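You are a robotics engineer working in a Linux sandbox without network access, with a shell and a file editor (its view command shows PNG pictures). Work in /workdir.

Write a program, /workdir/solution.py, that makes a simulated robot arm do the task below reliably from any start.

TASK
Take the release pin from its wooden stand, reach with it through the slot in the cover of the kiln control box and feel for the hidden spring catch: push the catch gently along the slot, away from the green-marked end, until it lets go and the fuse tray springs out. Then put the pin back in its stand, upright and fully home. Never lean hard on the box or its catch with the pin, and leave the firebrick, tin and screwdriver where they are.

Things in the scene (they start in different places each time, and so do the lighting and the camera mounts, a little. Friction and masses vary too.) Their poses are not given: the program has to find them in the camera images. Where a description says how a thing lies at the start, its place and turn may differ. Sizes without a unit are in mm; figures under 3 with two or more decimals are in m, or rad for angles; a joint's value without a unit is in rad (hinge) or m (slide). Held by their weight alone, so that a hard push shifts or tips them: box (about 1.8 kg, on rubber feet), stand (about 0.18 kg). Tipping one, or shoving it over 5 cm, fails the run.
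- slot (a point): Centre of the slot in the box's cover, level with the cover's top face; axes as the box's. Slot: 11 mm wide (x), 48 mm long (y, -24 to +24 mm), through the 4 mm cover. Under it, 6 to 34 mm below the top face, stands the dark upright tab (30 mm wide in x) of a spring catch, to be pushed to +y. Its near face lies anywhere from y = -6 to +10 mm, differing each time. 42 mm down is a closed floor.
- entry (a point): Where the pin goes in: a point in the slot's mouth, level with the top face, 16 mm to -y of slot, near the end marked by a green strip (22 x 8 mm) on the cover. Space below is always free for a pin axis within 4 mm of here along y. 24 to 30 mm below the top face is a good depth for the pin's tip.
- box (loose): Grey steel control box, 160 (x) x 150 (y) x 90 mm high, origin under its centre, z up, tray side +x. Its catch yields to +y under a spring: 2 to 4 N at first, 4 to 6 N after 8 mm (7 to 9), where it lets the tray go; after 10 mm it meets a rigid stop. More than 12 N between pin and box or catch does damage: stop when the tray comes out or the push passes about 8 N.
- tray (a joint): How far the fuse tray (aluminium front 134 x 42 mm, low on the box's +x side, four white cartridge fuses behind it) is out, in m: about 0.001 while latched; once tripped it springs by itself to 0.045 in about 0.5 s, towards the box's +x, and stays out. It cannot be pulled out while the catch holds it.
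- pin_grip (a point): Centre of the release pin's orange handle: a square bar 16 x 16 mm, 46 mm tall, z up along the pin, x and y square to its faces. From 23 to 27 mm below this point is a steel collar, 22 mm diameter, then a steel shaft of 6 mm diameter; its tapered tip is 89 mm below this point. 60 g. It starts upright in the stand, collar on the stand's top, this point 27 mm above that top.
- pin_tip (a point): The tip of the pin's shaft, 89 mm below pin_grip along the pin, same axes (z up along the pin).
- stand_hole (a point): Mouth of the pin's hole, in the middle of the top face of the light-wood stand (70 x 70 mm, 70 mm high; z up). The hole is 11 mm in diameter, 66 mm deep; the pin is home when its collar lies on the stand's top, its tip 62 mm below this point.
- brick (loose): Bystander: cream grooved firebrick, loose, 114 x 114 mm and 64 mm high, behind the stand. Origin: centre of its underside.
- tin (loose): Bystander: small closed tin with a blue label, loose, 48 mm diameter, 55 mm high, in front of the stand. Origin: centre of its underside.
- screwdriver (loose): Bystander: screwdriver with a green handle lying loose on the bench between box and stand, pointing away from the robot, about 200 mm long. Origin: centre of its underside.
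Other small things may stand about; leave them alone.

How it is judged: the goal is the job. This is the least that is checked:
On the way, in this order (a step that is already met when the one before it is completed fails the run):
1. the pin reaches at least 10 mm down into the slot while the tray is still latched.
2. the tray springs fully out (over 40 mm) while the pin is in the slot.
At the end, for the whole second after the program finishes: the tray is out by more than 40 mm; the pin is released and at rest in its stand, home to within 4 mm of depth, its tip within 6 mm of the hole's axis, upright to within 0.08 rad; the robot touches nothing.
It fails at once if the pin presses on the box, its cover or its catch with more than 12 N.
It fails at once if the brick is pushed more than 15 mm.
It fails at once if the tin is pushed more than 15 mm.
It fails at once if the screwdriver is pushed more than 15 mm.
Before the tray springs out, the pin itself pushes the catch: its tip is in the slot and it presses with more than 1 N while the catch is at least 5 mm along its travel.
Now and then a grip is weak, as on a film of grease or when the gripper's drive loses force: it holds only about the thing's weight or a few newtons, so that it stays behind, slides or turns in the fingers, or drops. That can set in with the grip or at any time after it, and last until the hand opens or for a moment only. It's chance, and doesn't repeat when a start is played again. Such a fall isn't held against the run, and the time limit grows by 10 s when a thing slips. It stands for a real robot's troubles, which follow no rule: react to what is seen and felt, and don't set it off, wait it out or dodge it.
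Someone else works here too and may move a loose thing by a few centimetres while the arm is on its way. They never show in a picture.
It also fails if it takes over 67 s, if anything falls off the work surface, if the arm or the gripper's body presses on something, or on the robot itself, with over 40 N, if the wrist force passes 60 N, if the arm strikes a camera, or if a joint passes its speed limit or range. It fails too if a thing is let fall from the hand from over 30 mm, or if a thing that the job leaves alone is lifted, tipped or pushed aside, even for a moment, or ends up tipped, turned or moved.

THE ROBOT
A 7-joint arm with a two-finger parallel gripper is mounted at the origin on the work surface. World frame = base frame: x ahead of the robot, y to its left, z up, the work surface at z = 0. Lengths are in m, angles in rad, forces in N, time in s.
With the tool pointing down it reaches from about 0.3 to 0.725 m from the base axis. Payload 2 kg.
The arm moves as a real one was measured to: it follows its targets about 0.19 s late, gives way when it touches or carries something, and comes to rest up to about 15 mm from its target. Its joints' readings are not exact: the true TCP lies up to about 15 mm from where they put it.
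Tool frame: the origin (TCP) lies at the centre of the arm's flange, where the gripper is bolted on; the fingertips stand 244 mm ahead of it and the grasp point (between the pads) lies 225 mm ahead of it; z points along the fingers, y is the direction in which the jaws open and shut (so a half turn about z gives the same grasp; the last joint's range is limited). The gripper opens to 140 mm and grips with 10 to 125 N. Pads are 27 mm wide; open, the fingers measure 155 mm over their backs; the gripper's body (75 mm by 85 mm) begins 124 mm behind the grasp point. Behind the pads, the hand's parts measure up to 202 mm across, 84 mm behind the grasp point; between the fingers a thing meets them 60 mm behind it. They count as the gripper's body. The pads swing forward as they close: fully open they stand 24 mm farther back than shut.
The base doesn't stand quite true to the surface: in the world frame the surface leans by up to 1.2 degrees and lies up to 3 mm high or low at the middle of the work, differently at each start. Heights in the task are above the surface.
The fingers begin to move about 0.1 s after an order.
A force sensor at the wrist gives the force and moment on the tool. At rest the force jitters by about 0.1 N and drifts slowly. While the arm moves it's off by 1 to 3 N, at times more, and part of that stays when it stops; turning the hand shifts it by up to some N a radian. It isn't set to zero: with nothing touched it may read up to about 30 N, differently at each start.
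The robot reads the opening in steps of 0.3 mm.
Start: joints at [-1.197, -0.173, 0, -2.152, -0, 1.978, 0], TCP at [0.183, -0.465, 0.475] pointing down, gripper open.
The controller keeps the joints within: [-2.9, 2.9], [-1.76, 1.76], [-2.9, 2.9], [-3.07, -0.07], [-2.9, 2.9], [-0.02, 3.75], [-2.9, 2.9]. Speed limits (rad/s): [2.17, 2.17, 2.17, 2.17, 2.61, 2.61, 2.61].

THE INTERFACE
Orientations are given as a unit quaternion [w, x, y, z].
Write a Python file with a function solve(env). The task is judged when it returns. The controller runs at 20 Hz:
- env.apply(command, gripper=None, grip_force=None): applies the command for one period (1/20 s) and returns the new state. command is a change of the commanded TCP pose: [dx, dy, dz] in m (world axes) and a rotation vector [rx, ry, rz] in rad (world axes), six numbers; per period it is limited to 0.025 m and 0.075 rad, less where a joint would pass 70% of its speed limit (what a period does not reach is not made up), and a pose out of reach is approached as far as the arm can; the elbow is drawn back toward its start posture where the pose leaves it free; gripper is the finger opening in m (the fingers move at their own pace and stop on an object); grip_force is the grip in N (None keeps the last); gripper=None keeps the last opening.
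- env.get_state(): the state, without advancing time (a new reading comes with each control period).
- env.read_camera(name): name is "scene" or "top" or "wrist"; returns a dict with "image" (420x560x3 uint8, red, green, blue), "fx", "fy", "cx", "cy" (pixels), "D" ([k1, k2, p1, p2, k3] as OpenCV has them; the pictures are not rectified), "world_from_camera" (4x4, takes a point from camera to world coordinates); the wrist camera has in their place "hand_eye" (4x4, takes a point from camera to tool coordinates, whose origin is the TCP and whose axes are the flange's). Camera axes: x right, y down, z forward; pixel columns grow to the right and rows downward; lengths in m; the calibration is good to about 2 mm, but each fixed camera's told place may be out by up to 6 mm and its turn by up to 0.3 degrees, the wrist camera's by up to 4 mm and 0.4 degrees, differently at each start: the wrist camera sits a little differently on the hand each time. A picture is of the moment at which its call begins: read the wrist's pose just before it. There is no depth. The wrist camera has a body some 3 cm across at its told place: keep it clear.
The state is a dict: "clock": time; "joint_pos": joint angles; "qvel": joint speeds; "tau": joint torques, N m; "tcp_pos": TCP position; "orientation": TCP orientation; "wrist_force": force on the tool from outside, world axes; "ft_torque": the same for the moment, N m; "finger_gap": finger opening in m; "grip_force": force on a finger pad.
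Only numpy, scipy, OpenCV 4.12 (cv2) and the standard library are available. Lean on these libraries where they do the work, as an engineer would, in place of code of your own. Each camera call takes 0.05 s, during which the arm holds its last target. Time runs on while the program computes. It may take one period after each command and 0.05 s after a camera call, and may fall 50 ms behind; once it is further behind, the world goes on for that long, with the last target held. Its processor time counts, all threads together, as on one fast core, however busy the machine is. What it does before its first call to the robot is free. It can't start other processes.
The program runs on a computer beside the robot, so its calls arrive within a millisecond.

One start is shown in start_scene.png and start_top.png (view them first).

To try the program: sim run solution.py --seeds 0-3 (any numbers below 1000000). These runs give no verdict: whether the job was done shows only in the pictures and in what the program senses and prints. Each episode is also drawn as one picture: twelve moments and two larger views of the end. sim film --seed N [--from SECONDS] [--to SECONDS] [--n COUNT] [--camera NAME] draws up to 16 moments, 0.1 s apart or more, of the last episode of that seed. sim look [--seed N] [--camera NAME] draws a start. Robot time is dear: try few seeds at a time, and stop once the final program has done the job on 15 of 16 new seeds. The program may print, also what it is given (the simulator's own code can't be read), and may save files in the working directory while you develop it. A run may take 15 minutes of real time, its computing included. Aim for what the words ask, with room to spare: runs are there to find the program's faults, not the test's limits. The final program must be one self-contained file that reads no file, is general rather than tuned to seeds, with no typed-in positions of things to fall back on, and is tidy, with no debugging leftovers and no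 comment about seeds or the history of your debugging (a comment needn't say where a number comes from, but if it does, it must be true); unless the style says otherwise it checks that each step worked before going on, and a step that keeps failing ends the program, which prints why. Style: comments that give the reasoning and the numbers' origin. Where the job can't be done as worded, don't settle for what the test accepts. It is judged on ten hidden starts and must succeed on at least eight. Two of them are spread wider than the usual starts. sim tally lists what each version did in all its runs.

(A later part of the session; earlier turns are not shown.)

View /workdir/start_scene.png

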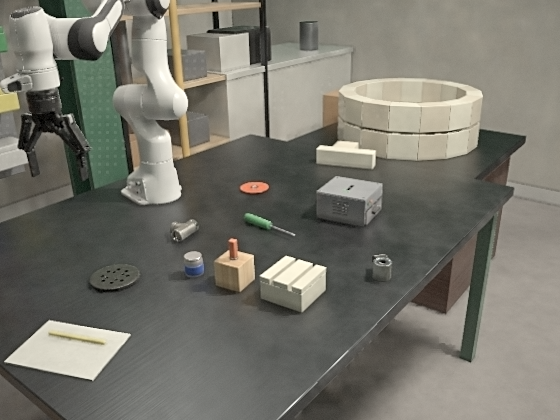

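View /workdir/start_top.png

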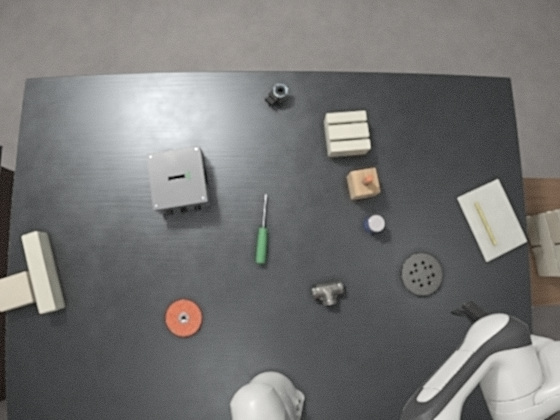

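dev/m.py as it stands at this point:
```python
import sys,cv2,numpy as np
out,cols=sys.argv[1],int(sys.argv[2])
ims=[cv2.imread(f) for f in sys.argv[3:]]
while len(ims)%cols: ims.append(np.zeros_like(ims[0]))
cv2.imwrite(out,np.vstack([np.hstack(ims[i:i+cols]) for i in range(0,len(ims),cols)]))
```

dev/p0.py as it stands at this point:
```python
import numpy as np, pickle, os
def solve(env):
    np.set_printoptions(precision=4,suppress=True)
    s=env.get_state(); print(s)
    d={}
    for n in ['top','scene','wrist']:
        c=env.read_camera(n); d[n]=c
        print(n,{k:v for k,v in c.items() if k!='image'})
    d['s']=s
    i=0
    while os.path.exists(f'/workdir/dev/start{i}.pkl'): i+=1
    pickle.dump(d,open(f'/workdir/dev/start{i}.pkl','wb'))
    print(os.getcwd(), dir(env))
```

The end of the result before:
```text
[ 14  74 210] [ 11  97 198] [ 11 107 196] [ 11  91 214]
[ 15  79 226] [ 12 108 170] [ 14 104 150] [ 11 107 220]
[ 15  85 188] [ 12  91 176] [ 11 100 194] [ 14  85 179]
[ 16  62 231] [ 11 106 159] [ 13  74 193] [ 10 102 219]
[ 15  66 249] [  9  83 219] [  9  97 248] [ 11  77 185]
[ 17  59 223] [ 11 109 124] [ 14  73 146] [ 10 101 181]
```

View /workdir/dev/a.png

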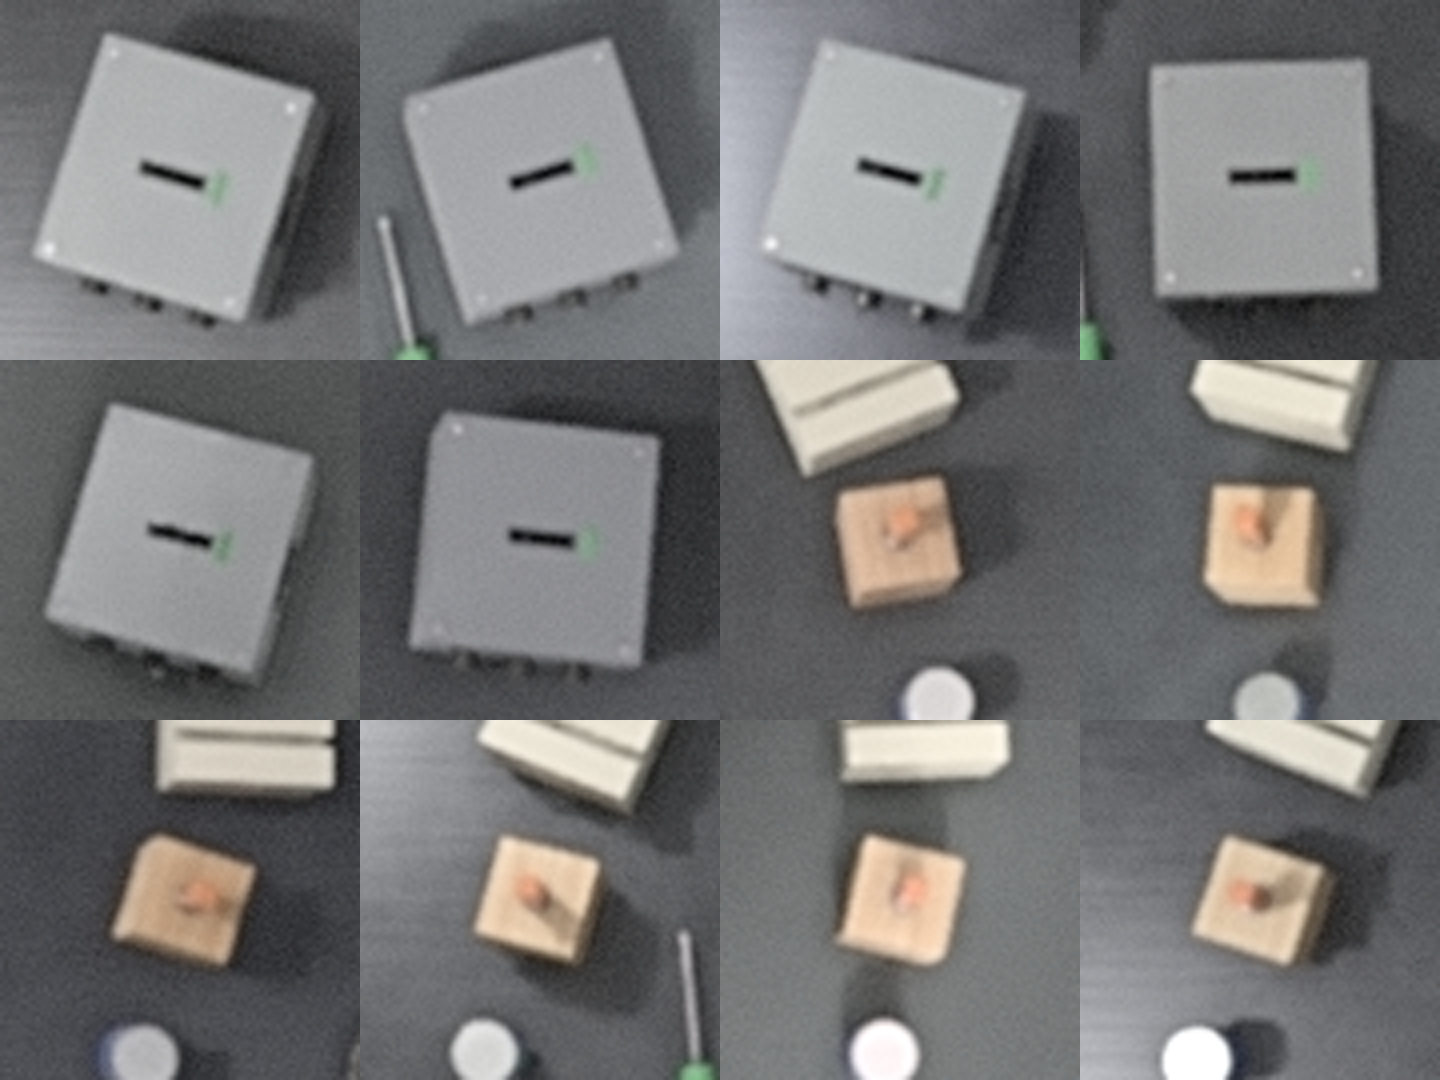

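```bash
cd /workdir; cat > dev/lib0.py <<'E'
import numpy as np, cv2
from scipy.spatial.transform import Rotation as Rot
def pose(R,p):
    T=np.eye(4);T[:3,:3]=R;T[:3,3]=p;return T
def tool(s):
    return pose(Rot.from_quat(s['orientation'],scalar_first=True).as_matrix(),s['tcp_pos'])
def Rz(a): return Rot.from_euler('z',a).as_matrix()
class View:
    def __init__(s,c,T=None):
        s.image=c['image'];s.K=np.array([[c['fx'],0,c['cx']],[0,c['fy'],c['cy']],[0,0,1.]]);s.D=np.array(c['D'])
        s.T=np.array(c['world_from_camera']) if T is None else T@np.array(c['hand_eye'])
    def project(s,P):
        P=np.asarray(P,float);q=(P-s.T[:3,3])@s.T[:3,:3]
        n=q[...,:2]/q[...,2:];n=n*(1+s.D[0]*(n**2).sum(-1,keepdims=True))
        return n*[s.K[0,0],s.K[1,1]]+s.K[:2,2]
    def on_plane(s,uv,z):
        n=cv2.undistortPoints(np.array(uv,float).reshape(-1,1,2),s.K,s.D)[:,0]
        d=np.c_[n,np.ones(len(n))]@s.T[:3,:3].T
        return s.T[:3,3]+d*((z-s.T[2,3])/d[:,2:])
E
cat > dev/p1.py <<'E'
import sys; sys.path.insert(0,'/workdir/dev')
exec(open('/workdir/dev/lib0.py').read())
import pickle
def solve(env):
    np.set_printoptions(precision=4,suppress=True)
    log=[];pics=[]
    s=env.get_state(); cmd=tool(s)
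    v=View(env.read_camera('top'))
    stand=v.on_plane([310,185],.07)[0]; box=v.on_plane([180,231],.09)[0]
    print(stand,box)
    def step(p,R,g=None):
        nonlocal s
        d=p-cmd[:3,3]; r=Rot.from_matrix(R@cmd[:3,:3].T).as_rotvec()
        s=env.apply(np.r_[d,r],gripper=g); cmd[:3,3]=p;cmd[:3,:3]=R
        log.append((cmd.copy(),s))
    def move(p,R,T,g=None):
        p0=cmd[:3,3].copy();R0=cmd[:3,:3].copy();r=Rot.from_matrix(R@R0.T).as_rotvec();n=int(T*20)
        for i in range(1,n+1):
            u=i/n;u=u*u*(3-2*u)
            step(p0+u*(p-p0),Rot.from_rotvec(u*r).as_matrix()@R0,g)
    def hold(T,g=None): move(cmd[:3,3].copy(),cmd[:3,:3].copy(),T,g)
    def snap():
        st=env.get_state();pics.append((st,env.read_camera('wrist')))
        t=tool(st);print(st['clock'],t[:3,3]-cmd[:3,3],Rot.from_matrix(t[:3,:3]@cmd[:3,:3].T).as_rotvec(),st['wrist_force'])
    D=np.diag([1.,-1,-1])
    R=Rz(.15)@D
    move(stand+[0,0,.40],R,2.5,.05);hold(1);snap()
    move(stand+[0,0,.32],R,1);hold(1);snap()
    # slow ramps
    for ax in range(3):
        for sg in (1,-1):
            p0=cmd[:3,3].copy()
            for i in range(1,41): step(p0+np.eye(3)[ax]*sg*.0005*i,R)
            hold(.5);snap()
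    move(stand+[0,0,.40],R,1)
    R=Rz(-.28)@D
    move(box+[0,0,.38],R,2.5,.016);hold(1);snap()
    move(box+[0,0,.32],R,1);hold(1);snap()
    for ax in range(3):
        for sg in (1,1,1,-1,-1,-1):
            step(cmd[:3,3]+np.eye(3)[ax]*sg*.003,R);hold(.7)
    snap()
    pickle.dump((log,pics),open('/workdir/dev/p1.pkl','wb'))
    for i,(st,c) in enumerate(pics): cv2.imwrite(f'/workdir/dev/w{i}.png',c['image'][...,::-1])
E
sim run dev/p1.py --seeds 0; python3 dev/m.py dev/a.png 2 dev/w{0,1,8,9}.png
```

View /workdir/dev/a.png

```text
seed 0: ran (42.48 s, 0.07 s of it while the program computed)
  peaks (forces smoothed over 0.04 s; joint_speed as a share of its limit): {'wrist_N': 0.9, 'joint_speed': 0.25}
  printed:
    [ 0.6226 -0.1214  0.07  ] [0.4935 0.2379 0.09  ]
    3.55 [-0.0015  0.0006 -0.0023] [-0.0079 -0.0171 -0.0101] [  3.7001  12.2379 -23.6756]
    5.6 [ 0.0017 -0.0003 -0.0002] [-0.0115  0.0159 -0.0066] [  3.3751  11.9475 -23.646 ]
    8.15 [-0.0041  0.0007  0.0002] [-0.0147  0.0001 -0.007 ] [  3.9527  12.6147 -23.4783]
    10.7 [ 0.0066 -0.0012 -0.002 ] [-0.0121  0.0133 -0.0065] [  4.0433  12.3622 -23.357 ]
    13.25 [ 0.0063 -0.0023 -0.0019] [-0.0083  0.0163  0.019 ] [  3.8988  12.0578 -23.3175]
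    15.8 [ 0.0035  0.002  -0.002 ] [-0.0155  0.0179 -0.0052] [  3.5563  12.1396 -23.6462]
    18.35 [ 0.003   0.0021 -0.0054] [-0.0205 -0.0088 -0.0054] [  3.9082  12.3678 -23.6392]
    20.9 [0.0014 0.0024 0.0029] [-0.0166  0.0121 -0.0053] [  4.1924  12.2695 -23.665 ]
    25.45 [ 0.005  -0.001  -0.0007] [-0.0162  0.0121  0.0168] [  4.326   13.4182 -23.539 ]
    27.5 [ 0.0025 -0.002   0.0012] [-0.011   0.0114  0.0156] [  4.4324  13.2903 -23.6674]
    41.05 [ 0.0023 -0.0009  0.0022] [-0.0106  0.0054  0.003 ] [  4.6271  13.7456 -23.2747]
seed 0 drawn, picture: /workdir/pics/film_3_0.png
1 run
```

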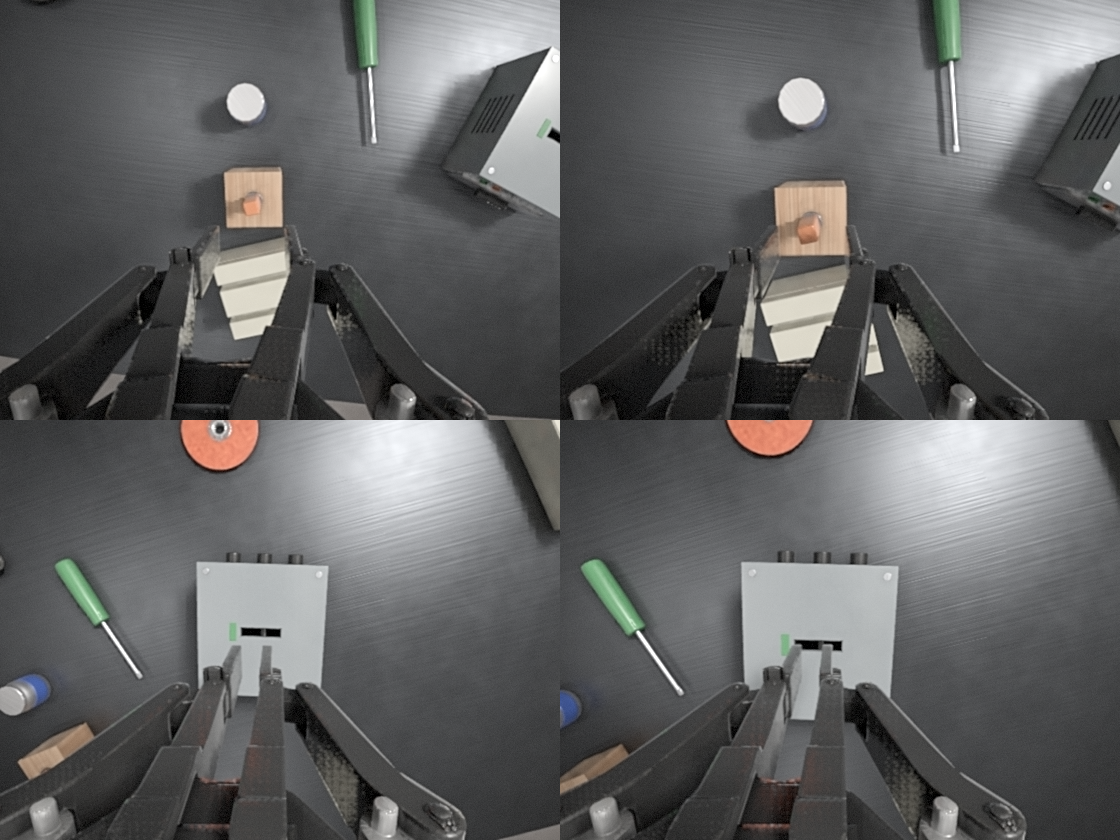

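```bash
cd /workdir; cat > dev/plot.py <<'E'
import cv2,numpy as np
def plot(rows,fn,W=1500,H=230):
    ims=[]
    for title,t,ys in rows:
        im=np.full((H,W,3),255,np.uint8);ys=np.array(ys,float);t=np.array(t)
        lo,hi=np.nanmin(ys),np.nanmax(ys);hi+=1e-9
        X=lambda t_:60+(t_-t[0])/(t[-1]-t[0])*(W-70);Y=lambda y:H-20-(y-lo)/(hi-lo)*(H-35)
        st=10**np.floor(np.log10((hi-lo)/2.5));st*= 5 if (hi-lo)/st>20 else 2 if (hi-lo)/st>10 else 1
        for y in np.arange(np.ceil(lo/st)*st,hi,st):
            cv2.line(im,(60,int(Y(y))),(W,int(Y(y))),(225,)*3);cv2.putText(im,f'{y:.4g}' if abs(y)>1e-9 else '0',(2,int(Y(y))+4),0,.4,(0,0,0))
        for x in np.arange(np.ceil(t[0]),t[-1]):
            cv2.line(im,(int(X(x)),0),(int(X(x)),H-20),(235,)*3);cv2.putText(im,f'{x:.0f}',(int(X(x))-6,H-5),0,.35,(0,0,0))
        for y,c in zip(ys,[(0,0,255),(0,160,0),(255,0,0),(0,160,220),(200,0,200),(160,160,0),(0,0,0)]):
            cv2.polylines(im,[(np.c_[X(t),Y(y)]*16).astype(np.int32)],False,c,1,cv2.LINE_AA,4)
        cv2.putText(im,title,(70,12),0,.45,(0,0,0));ims.append(im)
    cv2.imwrite(fn,np.vstack(ims))
E
cat > dev/a1.py <<'E'
import pickle,sys
from lib0 import *;from plot import plot
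log,pics=pickle.load(open('p1.pkl','rb'))
t=np.array([s['clock'] for c,s in log]);C=np.array([c for c,s in log]);T=np.array([tool(s) for c,s in log])
q=np.array([s['joint_pos'] for c,s in log]);F=np.array([s['wrist_force'] for c,s in log])
tip=lambda T:(T@[0,0,.314,1])[:,:3]
for fn,a,b in(('a.png',5,21),('b.png',27,41)):
    m=(t>a)&(t<b);i=np.argmax(m)
    plot([('cmd',t[m],(1e3*(tip(C)[m]-tip(C)[i])).T),('tcp',t[m],1e3*(T[m,:3,3]-C[i,:3,3]).T),('tip',t[m],1e3*(tip(T)[m]-tip(C)[i]).T),('q mrad',t[m],1e3*(q[m]-q[i]).T),('F',t[m],(F[m]-F[i]).T)],fn)
E
cd dev; python3 a1.py
```

View /workdir/dev/a.png

View /workdir/dev/b.png

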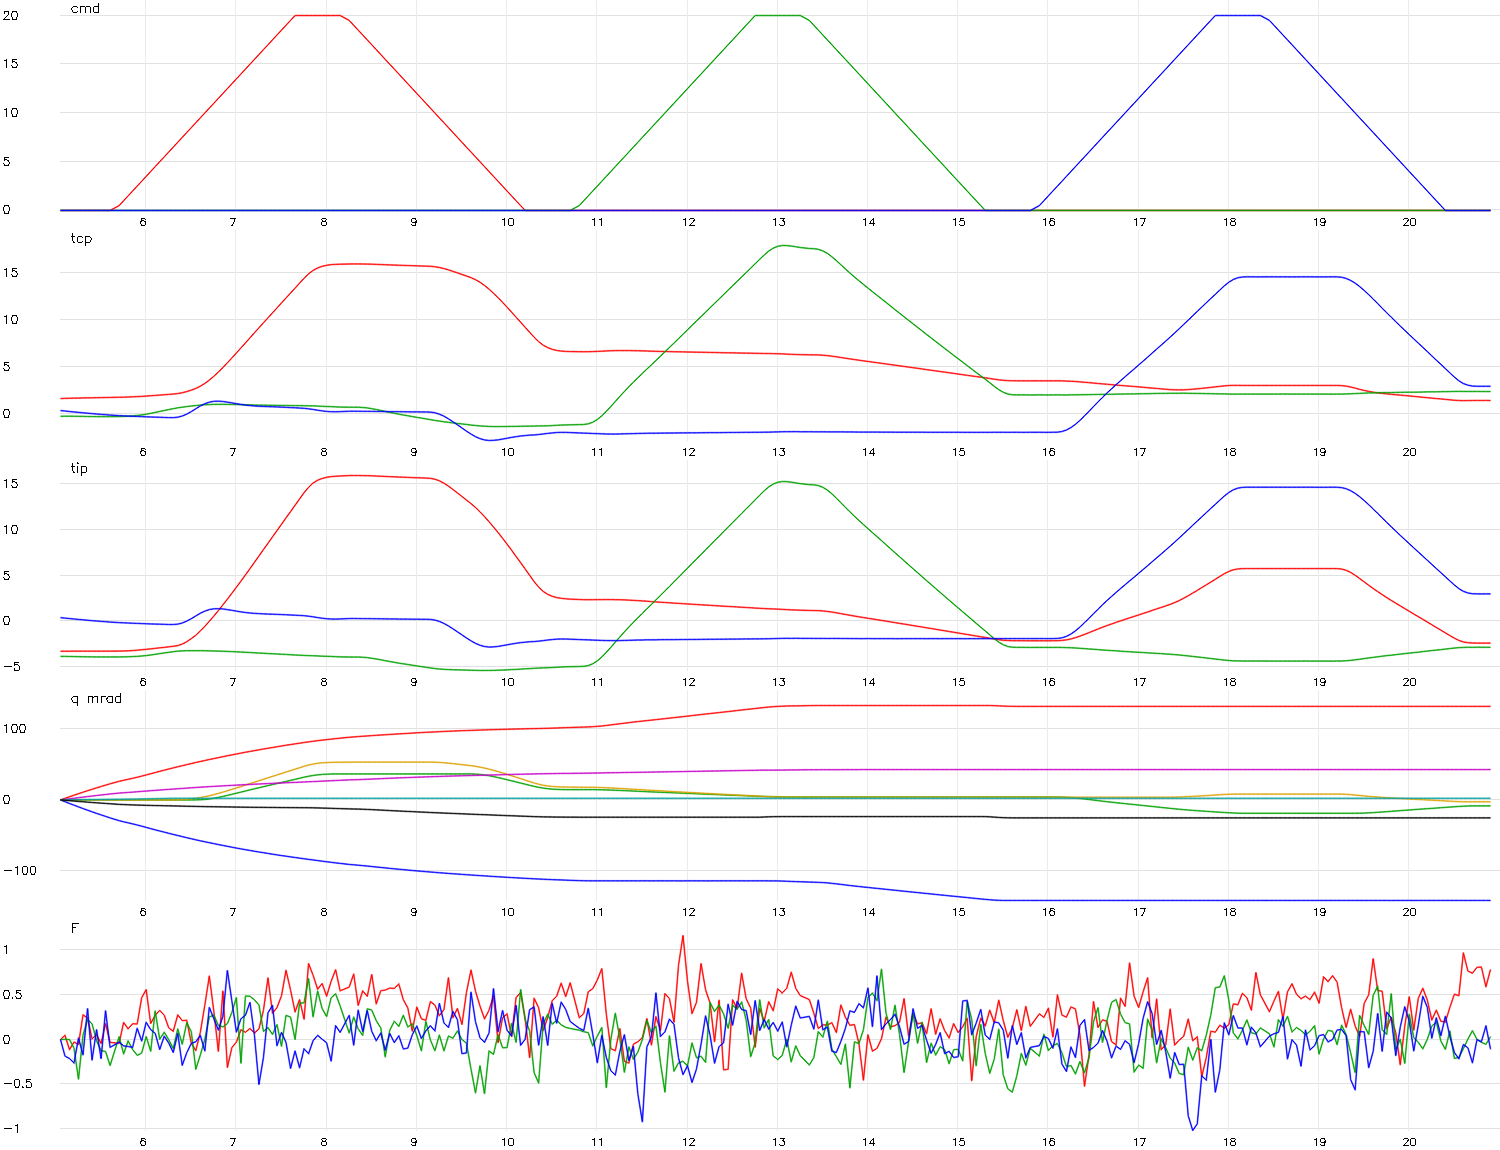

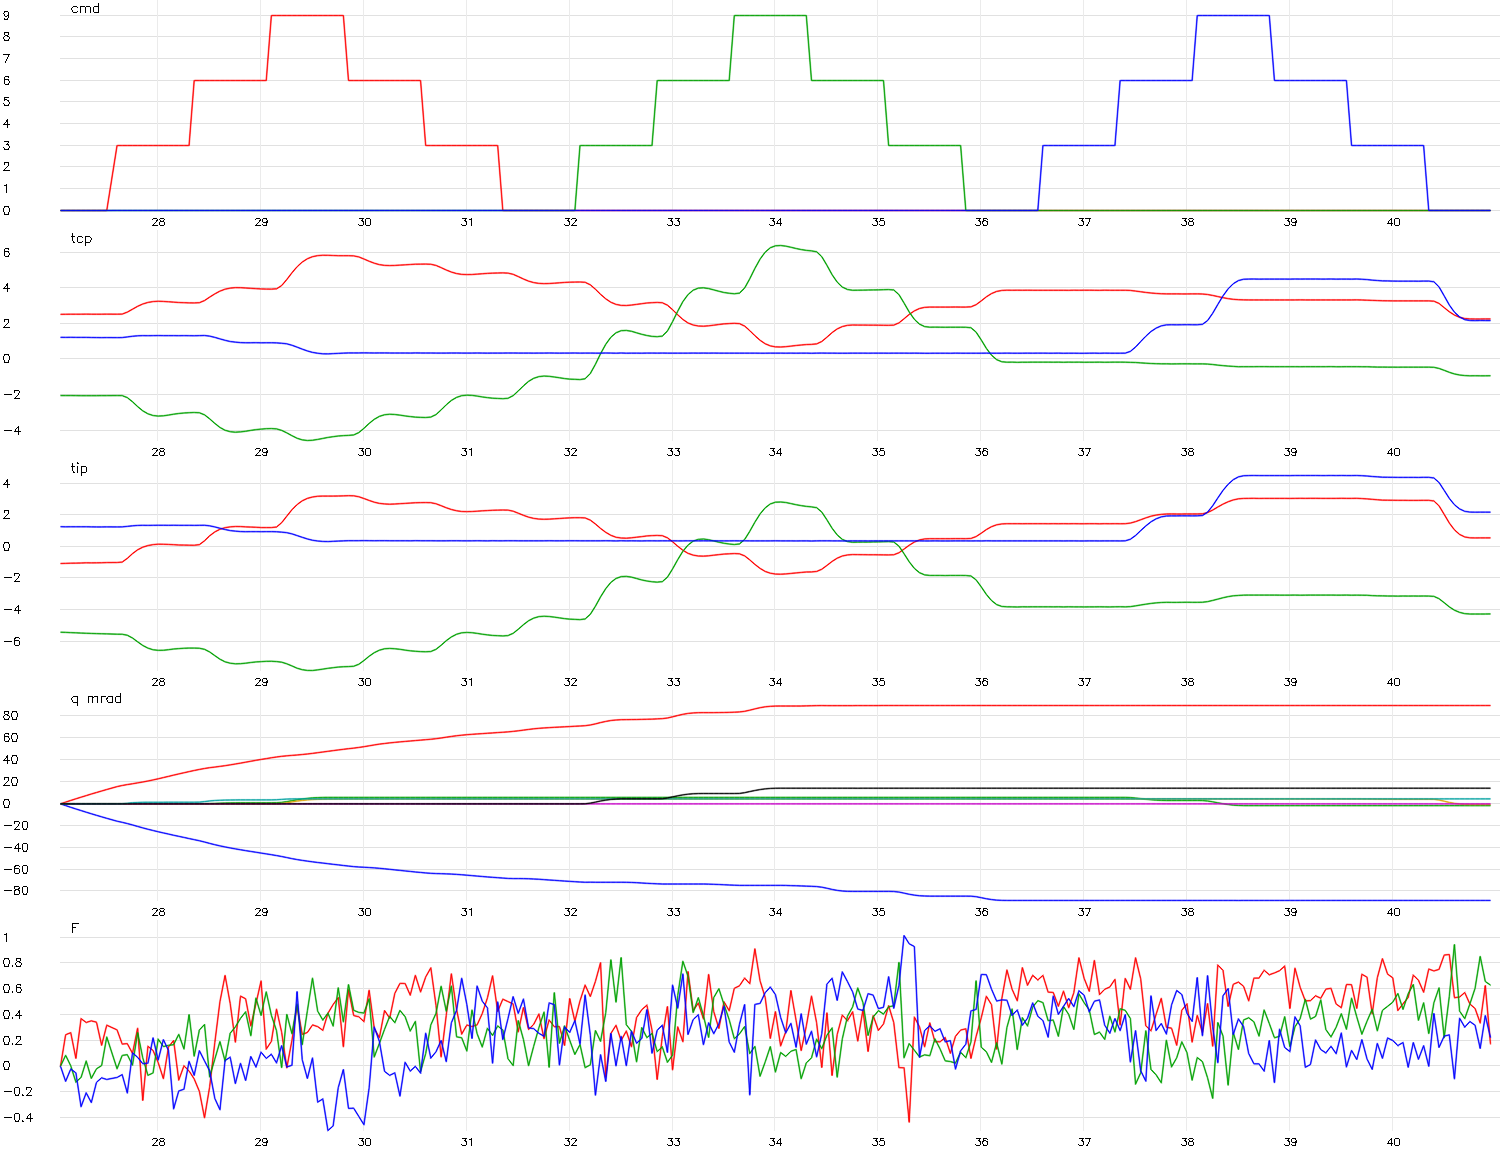

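```bash
cd /workdir/dev; cat >> lib0.py <<'E'
DH=[(0,.333,0),(0,0,-np.pi/2),(0,.316,np.pi/2),(.0825,0,np.pi/2),(-.0825,.384,-np.pi/2),(0,0,np.pi/2),(.088,.107,np.pi/2)]
def fk(q):
    T=np.eye(4);o=[];z=[]
    for (a,d,al),t in zip(DH,q):
        ca,sa,c,s=np.cos(al),np.sin(al),np.cos(t),np.sin(t)
        T=T@np.array([[c,-s,0,a],[s*ca,c*ca,-sa,-d*sa],[s*sa,c*sa,ca,d*ca],[0,0,0,1]])
        o.append(T[:3,3]);z.append(T[:3,2])
    o=np.array(o);z=np.array(z)
    return T,np.r_[np.cross(z,T[:3,3]-o).T,z.T]
E
cat > a2.py <<'E'
import pickle,sys
from lib0 import *;from plot import plot
np.set_printoptions(precision=4,suppress=True)
log,pics=pickle.load(open('p1.pkl','rb'))
t=np.array([s['clock'] for c,s in log]);C=np.array([c for c,s in log]);T=np.array([tool(s) for c,s in log])
q=np.array([s['joint_pos'] for c,s in log]);qd=np.gradient(q,t,axis=0);tau=np.array([s['tau'] for c,s in log])
print(np.linalg.inv(fk(q[100])[0])@T[100],q[[0,50,100,200,400,500,600]])
E=[];X=[];Js=[]
for c,Tt,qq in zip(C,T,q):
    J=fk(qq)[1];e=np.r_[c[:3,3]-Tt[:3,3],Rot.from_matrix(c[:3,:3]@Tt[:3,:3].T).as_rotvec()]
    E.append(np.linalg.pinv(J)@e);X.append(e);Js.append(J)
E=np.array(E)
m=t>3
plot([(f'j{j+1} err mrad(red), vel*.2(green)',t[m],[E[m,j]*1e3,np.clip(qd[m,j]*200,-25,25)]) for j in range(7)],'a.png',H=170)
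E
python3 a2.py
```

View /workdir/dev/a.png

```text
[[ 1. -0.  0.  0.]
 [ 0.  1. -0. -0.]
 [-0.  0.  1. -0.]
 [ 0.  0.  0.  1.]] [[-1.197  -0.1742  0.0002 -2.151   0.      1.9786 -0.    ]
 [-0.5091  0.2143  0.3461 -1.7118 -0.0653  1.9343 -0.2671]
 [-0.3138  0.3051  0.1364 -1.768  -0.0621  2.0563 -0.2974]
 [-0.2184  0.3256  0.0311 -1.7423 -0.0274  2.0585 -0.3195]
 [-0.1871  0.2951  0.0003 -1.7698 -0.0211  2.0585 -0.3215]
 [ 0.2843 -0.0091  0.1601 -1.9754 -0.0088  1.9487  0.711 ]
 [ 0.4038  0.0337  0.0369 -2.0798 -0.0088  2.1015  0.7139]]
```

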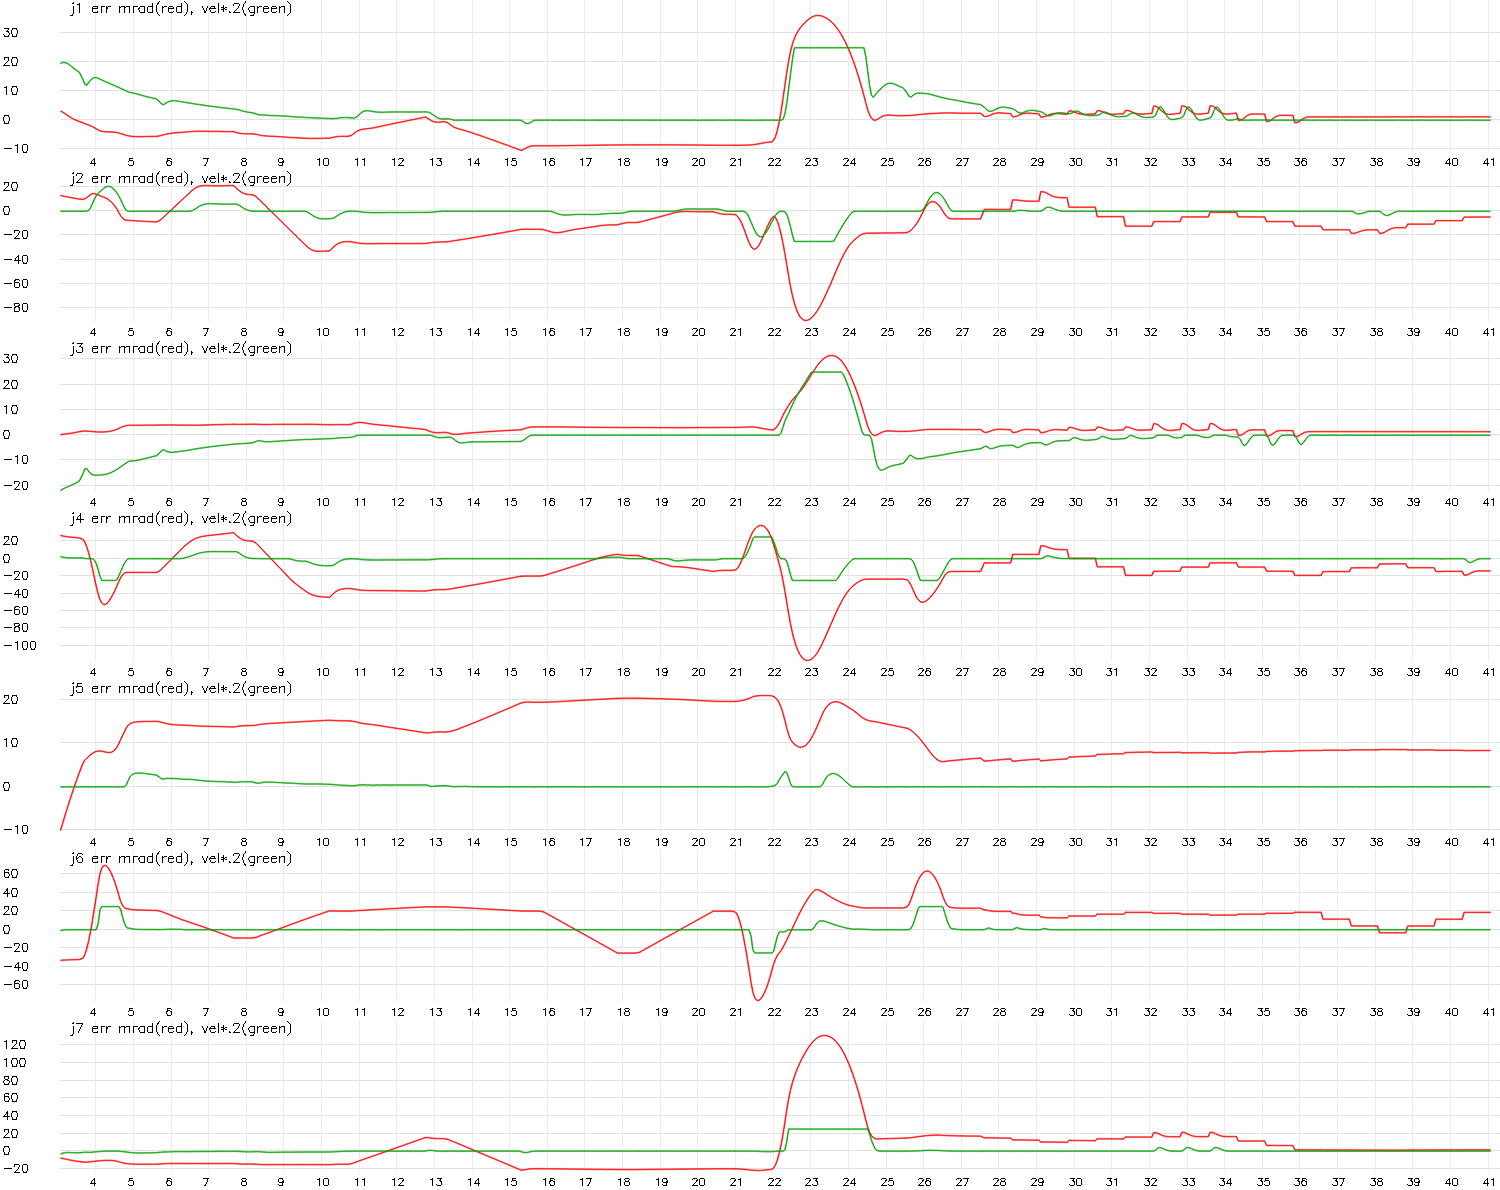

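```bash
cd /workdir/dev; cat >> a2.py <<'E'
Kq=np.array([40,30,50,25,35,25,10.]);Kx=np.array([750,750,750,15,15,15.])
Js=np.array(Js);X=np.array(X)
U=E*Kq+np.einsum('nij,ni->nj',Js,X*Kx)
plot([(f'j{j+1} torque(red), vel(green)',t[m],[np.clip(U[m,j],-4,4),np.clip(qd[m,j]*20,-2,2),np.clip(tau[m,j]-np.median(tau[150:400,j]),-4,4)]) for j in range(7)],'a.png',H=170)
E
python3 a2.py >/dev/null
```

View /workdir/dev/a.png

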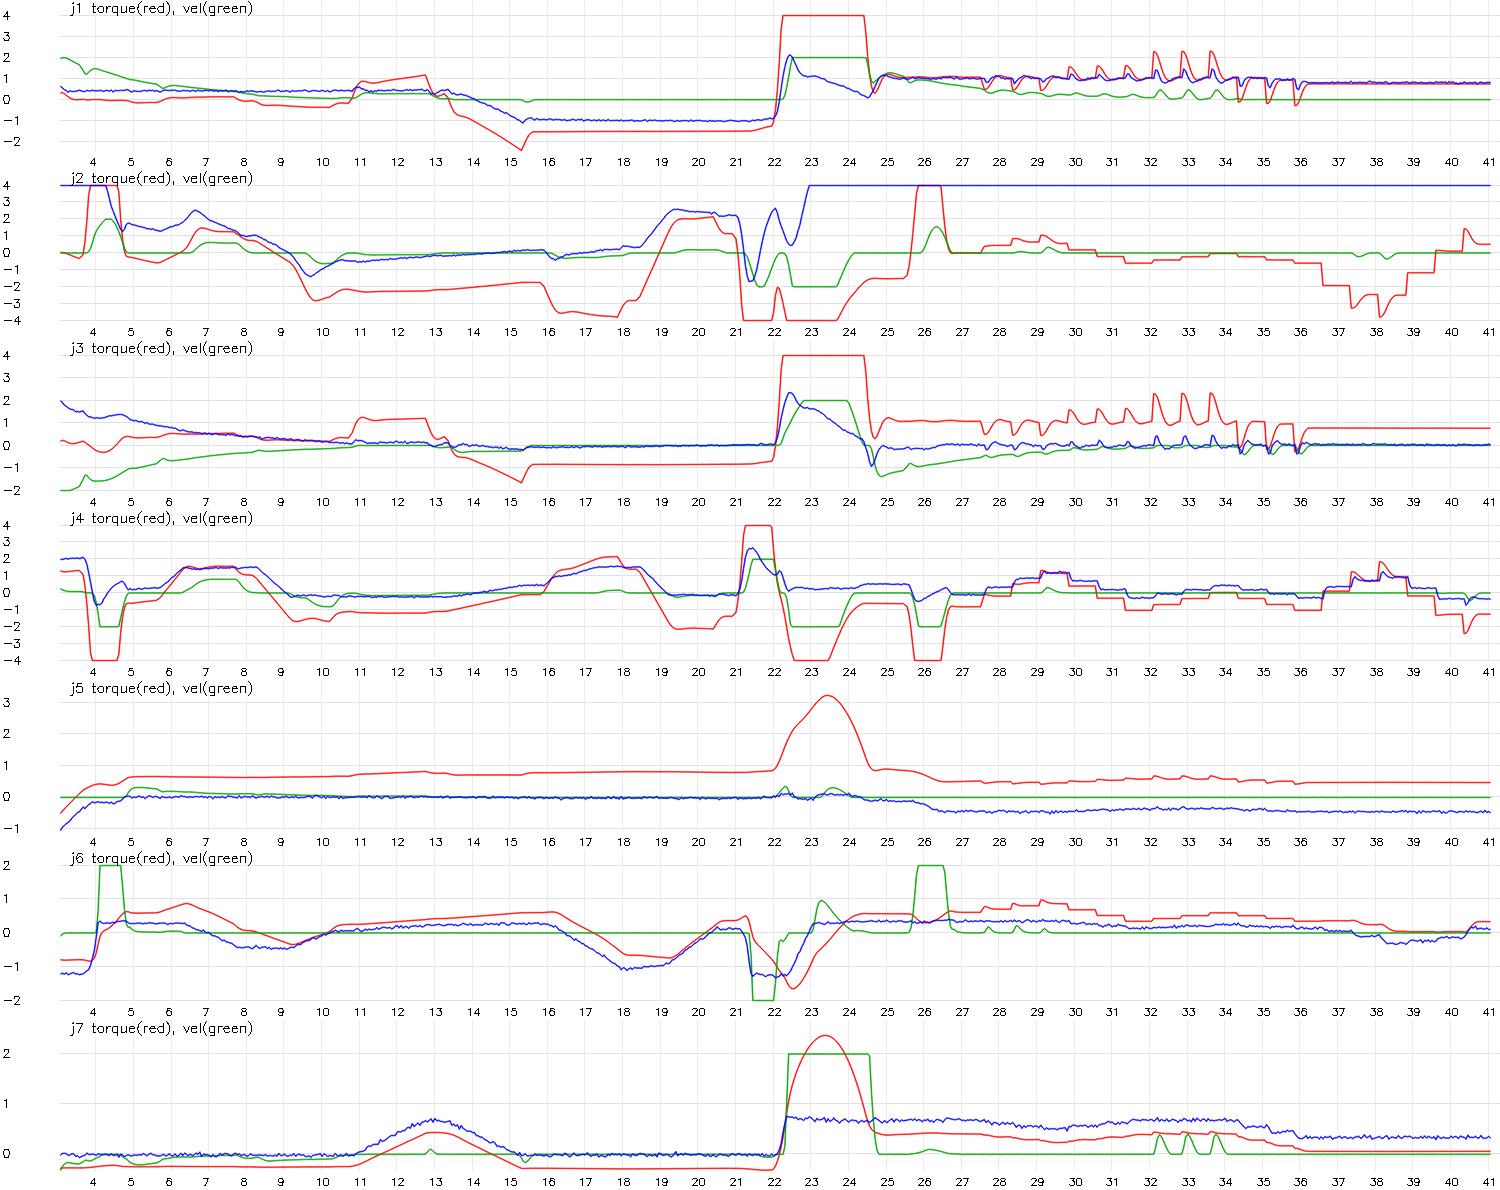

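```bash
cd /workdir/dev; cat > a3.py <<'E'
import pickle,sys
from lib0 import *;from plot import plot
np.set_printoptions(precision=3,suppress=True,linewidth=150)
log,pics=pickle.load(open('p1.pkl','rb'))
t=np.array([s['clock'] for c,s in log]);C=np.array([c for c,s in log]);T=np.array([tool(s) for c,s in log])
q=np.array([s['joint_pos'] for c,s in log]);qd=np.gradient(q,t,axis=0);qdd=np.gradient(qd,t,axis=0);tau=np.array([s['tau'] for c,s in log])
def frames(q):
    T=np.eye(4);o=[]
    for (a,d,al),t in zip(DH,q):
        ca,sa,c,s=np.cos(al),np.sin(al),np.cos(t),np.sin(t)
        T=T@np.array([[c,-s,0,a],[s*ca,c*ca,-sa,-d*sa],[s*sa,c*sa,ca,d*ca],[0,0,0,1]]);o.append(T)
    return o
for dl in (0,1,2,3):
  A=[];b=[];jj=[]
  for i in range(70,len(t)):
    if np.abs(qd[i]).max()>.3: continue
    c=C[i-dl];Tt=T[i];J=fk(q[i])[1];e=np.r_[c[:3,3]-Tt[:3,3],Rot.from_matrix(c[:3,:3]@Tt[:3,:3].T).as_rotvec()];E=np.linalg.pinv(J)@e;v=J@qd[i]
    Fr=frames(q[i])
    for j in (1,3,5,6):
        g=[]
        for k in range(7):
            z=Fr[j][:3,2];up=np.array([0,0,1.])
            g+=[np.cross(Fr[k][:3,3]-Fr[j][:3,3],up)@z*(k>=j)]+[np.cross(Fr[k][:3,a],up)@z*(k>=j) for a in range(3)]
        oh=np.array([j==k for k in (1,3,5,6)])*1.
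        A.append(np.r_[oh*E[j],J[:3,j]@e[:3],J[3:,j]@e[3:],-oh*qd[i,j],-J[:3,j]@v[:3],-J[3:,j]@v[3:],g,oh]);b.append(tau[i,j]);jj.append(j)
  A=np.array(A);b=np.array(b);x=np.linalg.lstsq(A,b,rcond=1e-9)[0];print(dl,x[:12],(A@x-b).std())
E
python3 a3.py
```

```text
0 [ 34.15   26.015  24.569   7.965 290.687  18.92    8.551   7.233   3.046   2.89   36.227  -0.326] 0.11415806843078172
1 [ 30.987  24.947  25.176   9.048 383.682  17.434   8.3     6.066   2.288   1.496  37.683   1.801] 0.036090409237111924
2 [ 29.046  23.404  25.321  10.366 430.943  15.419   7.111   4.304   1.192   0.766  26.592   1.816] 0.07749188560529087
3 [ 29.026  22.354  24.874  11.478 419.994  13.561   4.668   2.26   -0.139   0.522   7.887   0.147] 0.14905462545596634
```

```bash
cd /workdir/dev; cat > armsim.py <<'E'
from lib0 import *
Kq=np.array([40,30,50,25,35,25,10.]);Kx=np.array([400,400,400,15,15,15.])
Dq=np.array([4,6,5,5,3,2,1.]);Dx=np.array([37,37,37,2,2,2.])
Q0=np.array([-1.197,-.173,0,-2.152,0,1.978,0])
def err(A,B): return np.r_[A[:3,3]-B[:3,3],Rot.from_matrix(A[:3,:3]@B[:3,:3].T).as_rotvec()]
class Sim:
    def __init__(s,f=(1.0,1.0,.6,.9,.55,.7,.35),q=Q0):
        s.q=np.array(q,float);s.qd=np.zeros(7);s.qc=s.q.copy();s.C=fk(s.q)[0];s.t=0;s.f=np.array(f);s.hist=[s.qc.copy()]*15;s.ext=None;s.F=np.zeros(3)
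    def get_state(s):
        T=fk(s.q)[0]
        return dict(clock=s.t,joint_pos=s.q.copy(),qvel=s.qd.copy(),tcp_pos=T[:3,3],orientation=Rot.from_matrix(T[:3,:3]).as_quat(scalar_first=True),wrist_force=s.F.copy(),ft_torque=np.zeros(3),finger_gap=.016,grip_force=0)
    def apply(s,c,gripper=None,grip_force=None):
        s.C=pose(Rot.from_rotvec(c[3:]).as_matrix()@s.C[:3,:3],s.C[:3,3]+c[:3])
        old=s.qc.copy()
        for k in range(3):
            T,J=fk(s.qc);P=np.linalg.pinv(J);s.qc=s.qc+P@err(s.C,T)+(k==0)*.022*(np.eye(7)-P@J)@(Q0-s.qc)
        T,J=fk(s.q);K=np.diag(Kq)+J.T@(Kx[:,None]*J);D=np.diag(Dq)+J.T@(Dx[:,None]*J)
        M=np.diag([.5,.5,.4,.3,.1,.1,.08])+J.T@(np.array([3,3,3,.05,.05,.01])[:,None]*J)
        h=.005;A=M/h+D;q0=s.q.copy()
        for k in range(10):
            s.hist.append(old+(s.qc-old)*(k+1)/10);qc=s.hist[-10];s.hist=s.hist[-15:]
            b=M@s.qd/h+K@(qc-s.q)
            if s.ext:
                r=T[:3,2]*.314;Jt=J[:3]+np.cross(J[3:].T,r).T
                s.F=s.ext(T[:3,3]+r+Jt@(s.q-q0));b=b+Jt.T@s.F
            v=s.qd.copy()
            for it in range(6):
                for j in range(7):
                    r_=b[j]-A[j]@v+A[j,j]*v[j];v[j]=np.sign(r_)*max(abs(r_)-s.f[j],0)/A[j,j]
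            s.qd=v;s.q=s.q+h*v
        s.t+=.05
        return s.get_state()
if __name__=='__main__':
    import pickle;from plot import plot
    log,pics=pickle.load(open('p1.pkl','rb'));S=Sim(q=log[0][1]['joint_pos']);P=S.C.copy();o=[];r=[];t=[]
    for c,s in log:
        st=S.apply(err(c,S.C));o.append(err(tool(st),c));r.append(err(tool(s),c));t.append(s['clock'])
    o=np.clip(np.array(o)*1e3,-30,30);r=np.clip(np.array(r)*1e3,-30,30)
    plot([(str(j),t,[r[:,j],o[:,j]]) for j in range(6)],'a.png',H=180)
E
python3 armsim.py
```

View /workdir/dev/a.png

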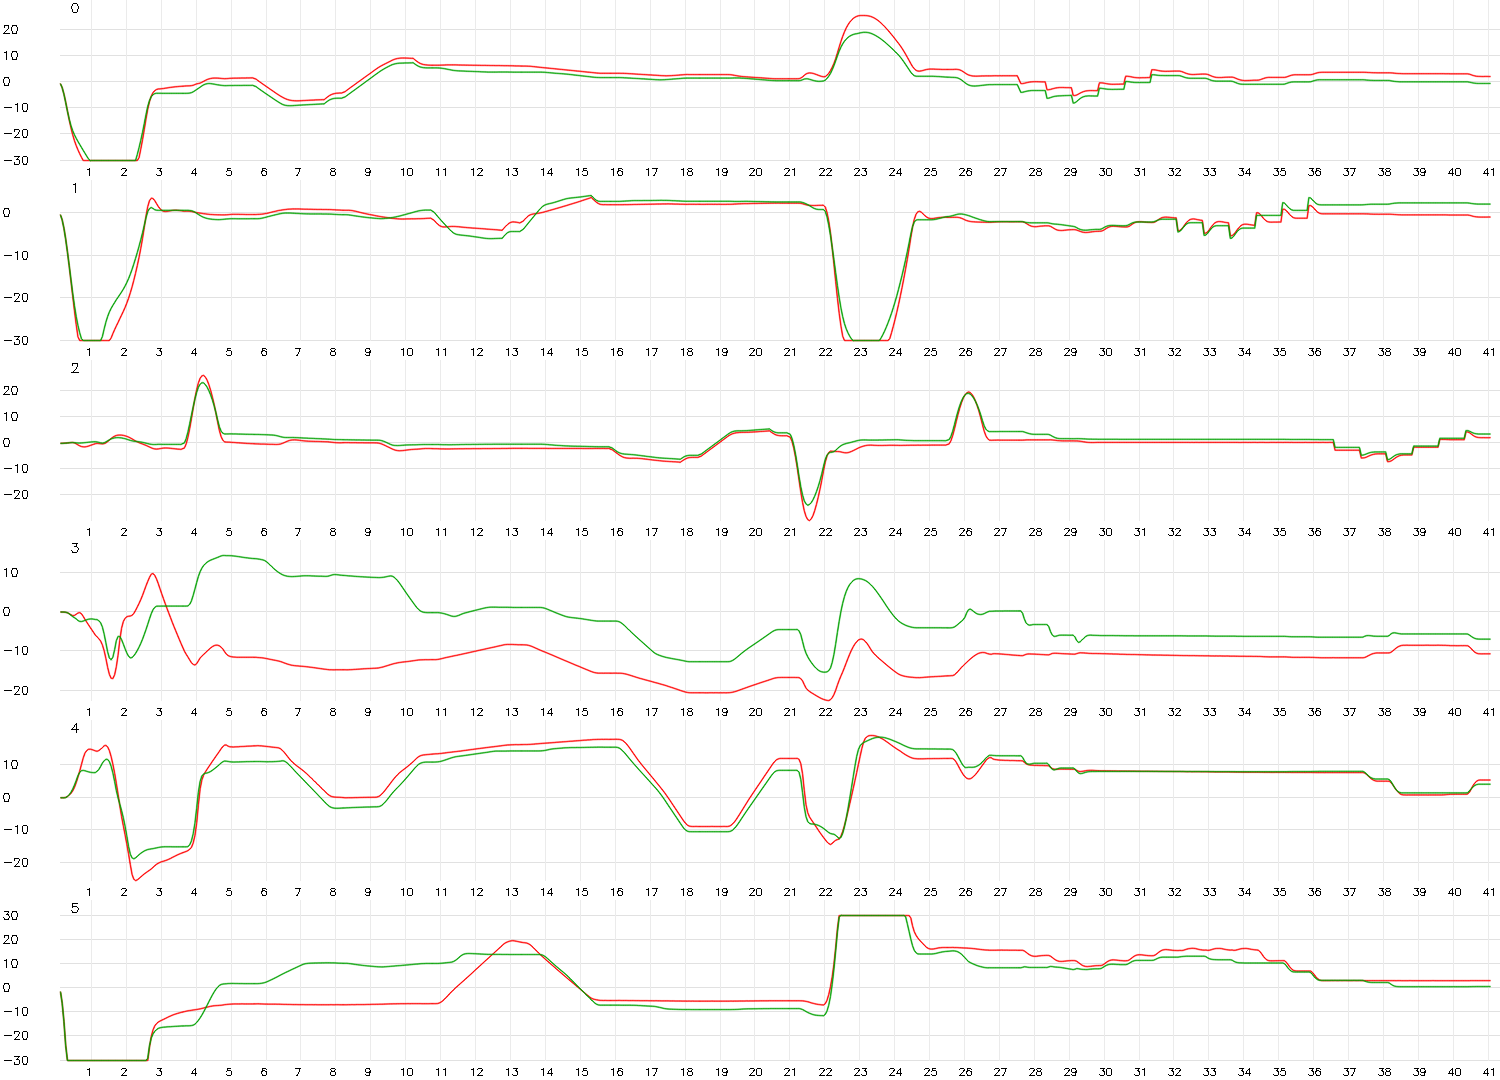

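```bash
cd /workdir/dev; cat > tune.py <<'E'
from armsim import *
import armsim,sys
from plot import plot
from multiprocessing import Pool
FR=np.array([.7,1.0,.4,.9,.5,.7,.3])
def run(kp,ki,kpr,kir,fc,eps,fs=1.,draw=False):
    S=Sim(f=np.array((.8,1.0,.5,.9,.55,.7,.35))*fs,q=[-.3,.1,.13,-1.768,-.06,1.87,-.29]);s=S.get_state()
    r=np.array([0,0,.314]);T=tool(s);p0=T[:3,3]+T[:3,:3]@r;R=Rz(.1)@np.diag([1.,-1,-1]);cmd=T.copy()
    refs=[];mark=[]
    def seg(d,Tm,lin=False,m=0):
        a=refs[-1] if refs else p0;n=int(Tm*20)
        for i in range(1,n+1):
            u=i/n;u=u if lin else u*u*(3-2*u);refs.append(a+u*np.array(d)*1e-3);mark.append(m)
    seg([0,0,0],1);seg([-100,200,0],1.5);seg([0,0,-70],1);seg([0,0,0],.5);seg([0,0,0],.3,m=1);seg([2,-2,0],.2);seg([0,0,0],.5);seg([0,0,0],.3,m=1)
    seg([0,0,-35],1.5,1,2);seg([0,0,0],.5,m=2);seg([0,25,0],2.5,1,3);seg([0,-10,0],.5,m=3);seg([0,0,50],1,m=2);seg([0,0,0],2)
    I=np.zeros(6);o=[]
    for i,p in enumerate(refs):
        T=tool(s);tip=T[:3,3]+T[:3,:3]@r
        e=np.r_[refs[max(i-4,0)]-tip,Rot.from_matrix(R@T[:3,:3].T).as_rotvec()];o.append(e)
        I+=.05*np.r_[[ki]*3,[kir]*3]*np.clip(e,-np.r_[[.003]*3,[.02]*3],np.r_[[.003]*3,[.02]*3])
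        u=np.r_[[kp]*3,[kpr]*3]*e+I
        Rc=Rot.from_rotvec(u[3:]).as_matrix()@R;pc=p+u[:3]-Rc@r
        if fc:
            J=fk(s['joint_pos'])[1];K=np.diag(Kq)+J.T@(Kx[:,None]*J)
            w=e*np.r_[1,1,1,.25,.25,.25]; w[:3]+=(p-refs[max(i-4,0)])
            w[:3]-=np.cross(w[3:],T[:3,:3]@r)
            x=J@np.linalg.solve(K,fc*FR*np.tanh(np.linalg.pinv(J)@w/eps))
            pc=pc+x[:3];Rc=Rot.from_rotvec(x[3:]).as_matrix()@Rc
        c=pose(Rc,pc);s=S.apply(err(c,cmd));cmd=c
    o=np.array(o)*1e3;mark=np.array(mark)
    if draw: return [(str((kp,ki,kpr,kir,fc,eps,fs)),np.arange(len(o))*.05,np.clip(np.c_[o[:,:3],o[:,3:]/10],-4,4).T)]
    return (kp,ki,kpr,kir,fc,eps),np.round([np.abs(o[mark==1,:3]).max(),np.abs(o[mark==2,:2]).max(),np.abs(o[mark==3][:,[0,2]]).max(),np.abs(o[-15:,:3]).max(),np.abs(o[mark>0,3:]).max()],2)
if __name__=='__main__':
    P=[(kp,ki,kpr,kir,fc,eps) for kp,ki in((.5,3),(1,4),(1,7),(1.5,7),(2,10)) for kpr,kir in ((0,0),(.3,1)) for fc,eps in((0,1),(.7,.004),(.7,.008))]
    for x in Pool(4).starmap(run,P): print(x)
E
OMP_NUM_THREADS=1 python3 tune.py
```

```text
((0.5, 3, 0, 0, 0, 1), array([ 0.99,  7.27,  1.24,  1.17, 11.02]))
((0.5, 3, 0, 0, 0.7, 0.004), array([1.22, 2.41, 1.65, 1.14, 7.08]))
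((0.5, 3, 0, 0, 0.7, 0.008), array([1.44, 3.2 , 1.95, 1.5 , 8.25]))
((0.5, 3, 0.3, 1, 0, 1), array([ 0.94,  5.61,  1.26,  0.21, 15.77]))
((0.5, 3, 0.3, 1, 0.7, 0.004), array([1.24, 2.91, 1.76, 0.52, 8.32]))
((0.5, 3, 0.3, 1, 0.7, 0.008), array([1.44, 4.7 , 2.17, 0.48, 9.63]))
((1, 4, 0, 0, 0, 1), array([ 1.42,  6.54,  1.49,  0.38, 11.76]))
((1, 4, 0, 0, 0.7, 0.004), array([0.86, 1.77, 1.28, 0.52, 6.42]))
((1, 4, 0, 0, 0.7, 0.008), array([1.53, 2.61, 1.24, 0.64, 8.92]))
((1, 4, 0.3, 1, 0, 1), array([ 1.25,  3.78,  1.43,  0.57, 16.64]))
((1, 4, 0.3, 1, 0.7, 0.004), array([0.89, 2.38, 1.13, 0.67, 8.29]))
((1, 4, 0.3, 1, 0.7, 0.008), array([1.73, 3.25, 1.29, 0.38, 9.36]))
((1, 7, 0, 0, 0, 1), array([ 3.54,  3.78,  2.39,  2.1 , 15.77]))
((1, 7, 0, 0, 0.7, 0.004), array([3.29, 2.77, 1.33, 0.71, 8.26]))
((1, 7, 0, 0, 0.7, 0.008), array([3.82, 1.93, 1.54, 0.62, 9.49]))
((1, 7, 0.3, 1, 0, 1), array([ 2.43,  3.15,  2.74,  2.56, 17.63]))
((1, 7, 0.3, 1, 0.7, 0.004), array([3.73, 2.51, 1.23, 0.79, 8.82]))
((1, 7, 0.3, 1, 0.7, 0.008), array([ 3.35,  2.31,  1.83,  0.79, 10.92]))
((1.5, 7, 0, 0, 0, 1), array([ 4.06,  2.99,  3.36,  0.57, 12.16]))
((1.5, 7, 0, 0, 0.7, 0.004), array([10.77, 40.29, 11.34, 36.07, 13.05]))
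((1.5, 7, 0, 0, 0.7, 0.008), array([10.72, 13.17, 12.5 , 23.16, 15.51]))
((1.5, 7, 0.3, 1, 0, 1), array([ 4.69,  4.3 ,  3.69,  0.97, 17.01]))
((1.5, 7, 0.3, 1, 0.7, 0.004), array([13.74, 52.12, 11.61, 74.5 , 10.39]))
((1.5, 7, 0.3, 1, 0.7, 0.008), array([12.71, 23.79,  9.21, 39.22, 10.25]))
((2, 10, 0, 0, 0, 1), array([ 886.26, 1340.97, 1370.1 , 1374.25, 3061.1 ]))
((2, 10, 0, 0, 0.7, 0.004), array([1018.34, 1419.16, 1299.23, 1380.89, 2977.08]))
((2, 10, 0, 0, 0.7, 0.008), array([1129.85, 1081.31, 1396.3 , 1400.42, 3029.79]))
((2, 10, 0.3, 1, 0, 1), array([1407.25, 1493.22, 1318.58,  982.16, 2975.5 ]))
((2, 10, 0.3, 1, 0.7, 0.004), array([1273.41, 1362.94, 1363.04, 1077.42, 2920.08]))
((2, 10, 0.3, 1, 0.7, 0.008), array([1303.3 , 1405.41, 1378.66, 1115.61, 3006.35]))
```

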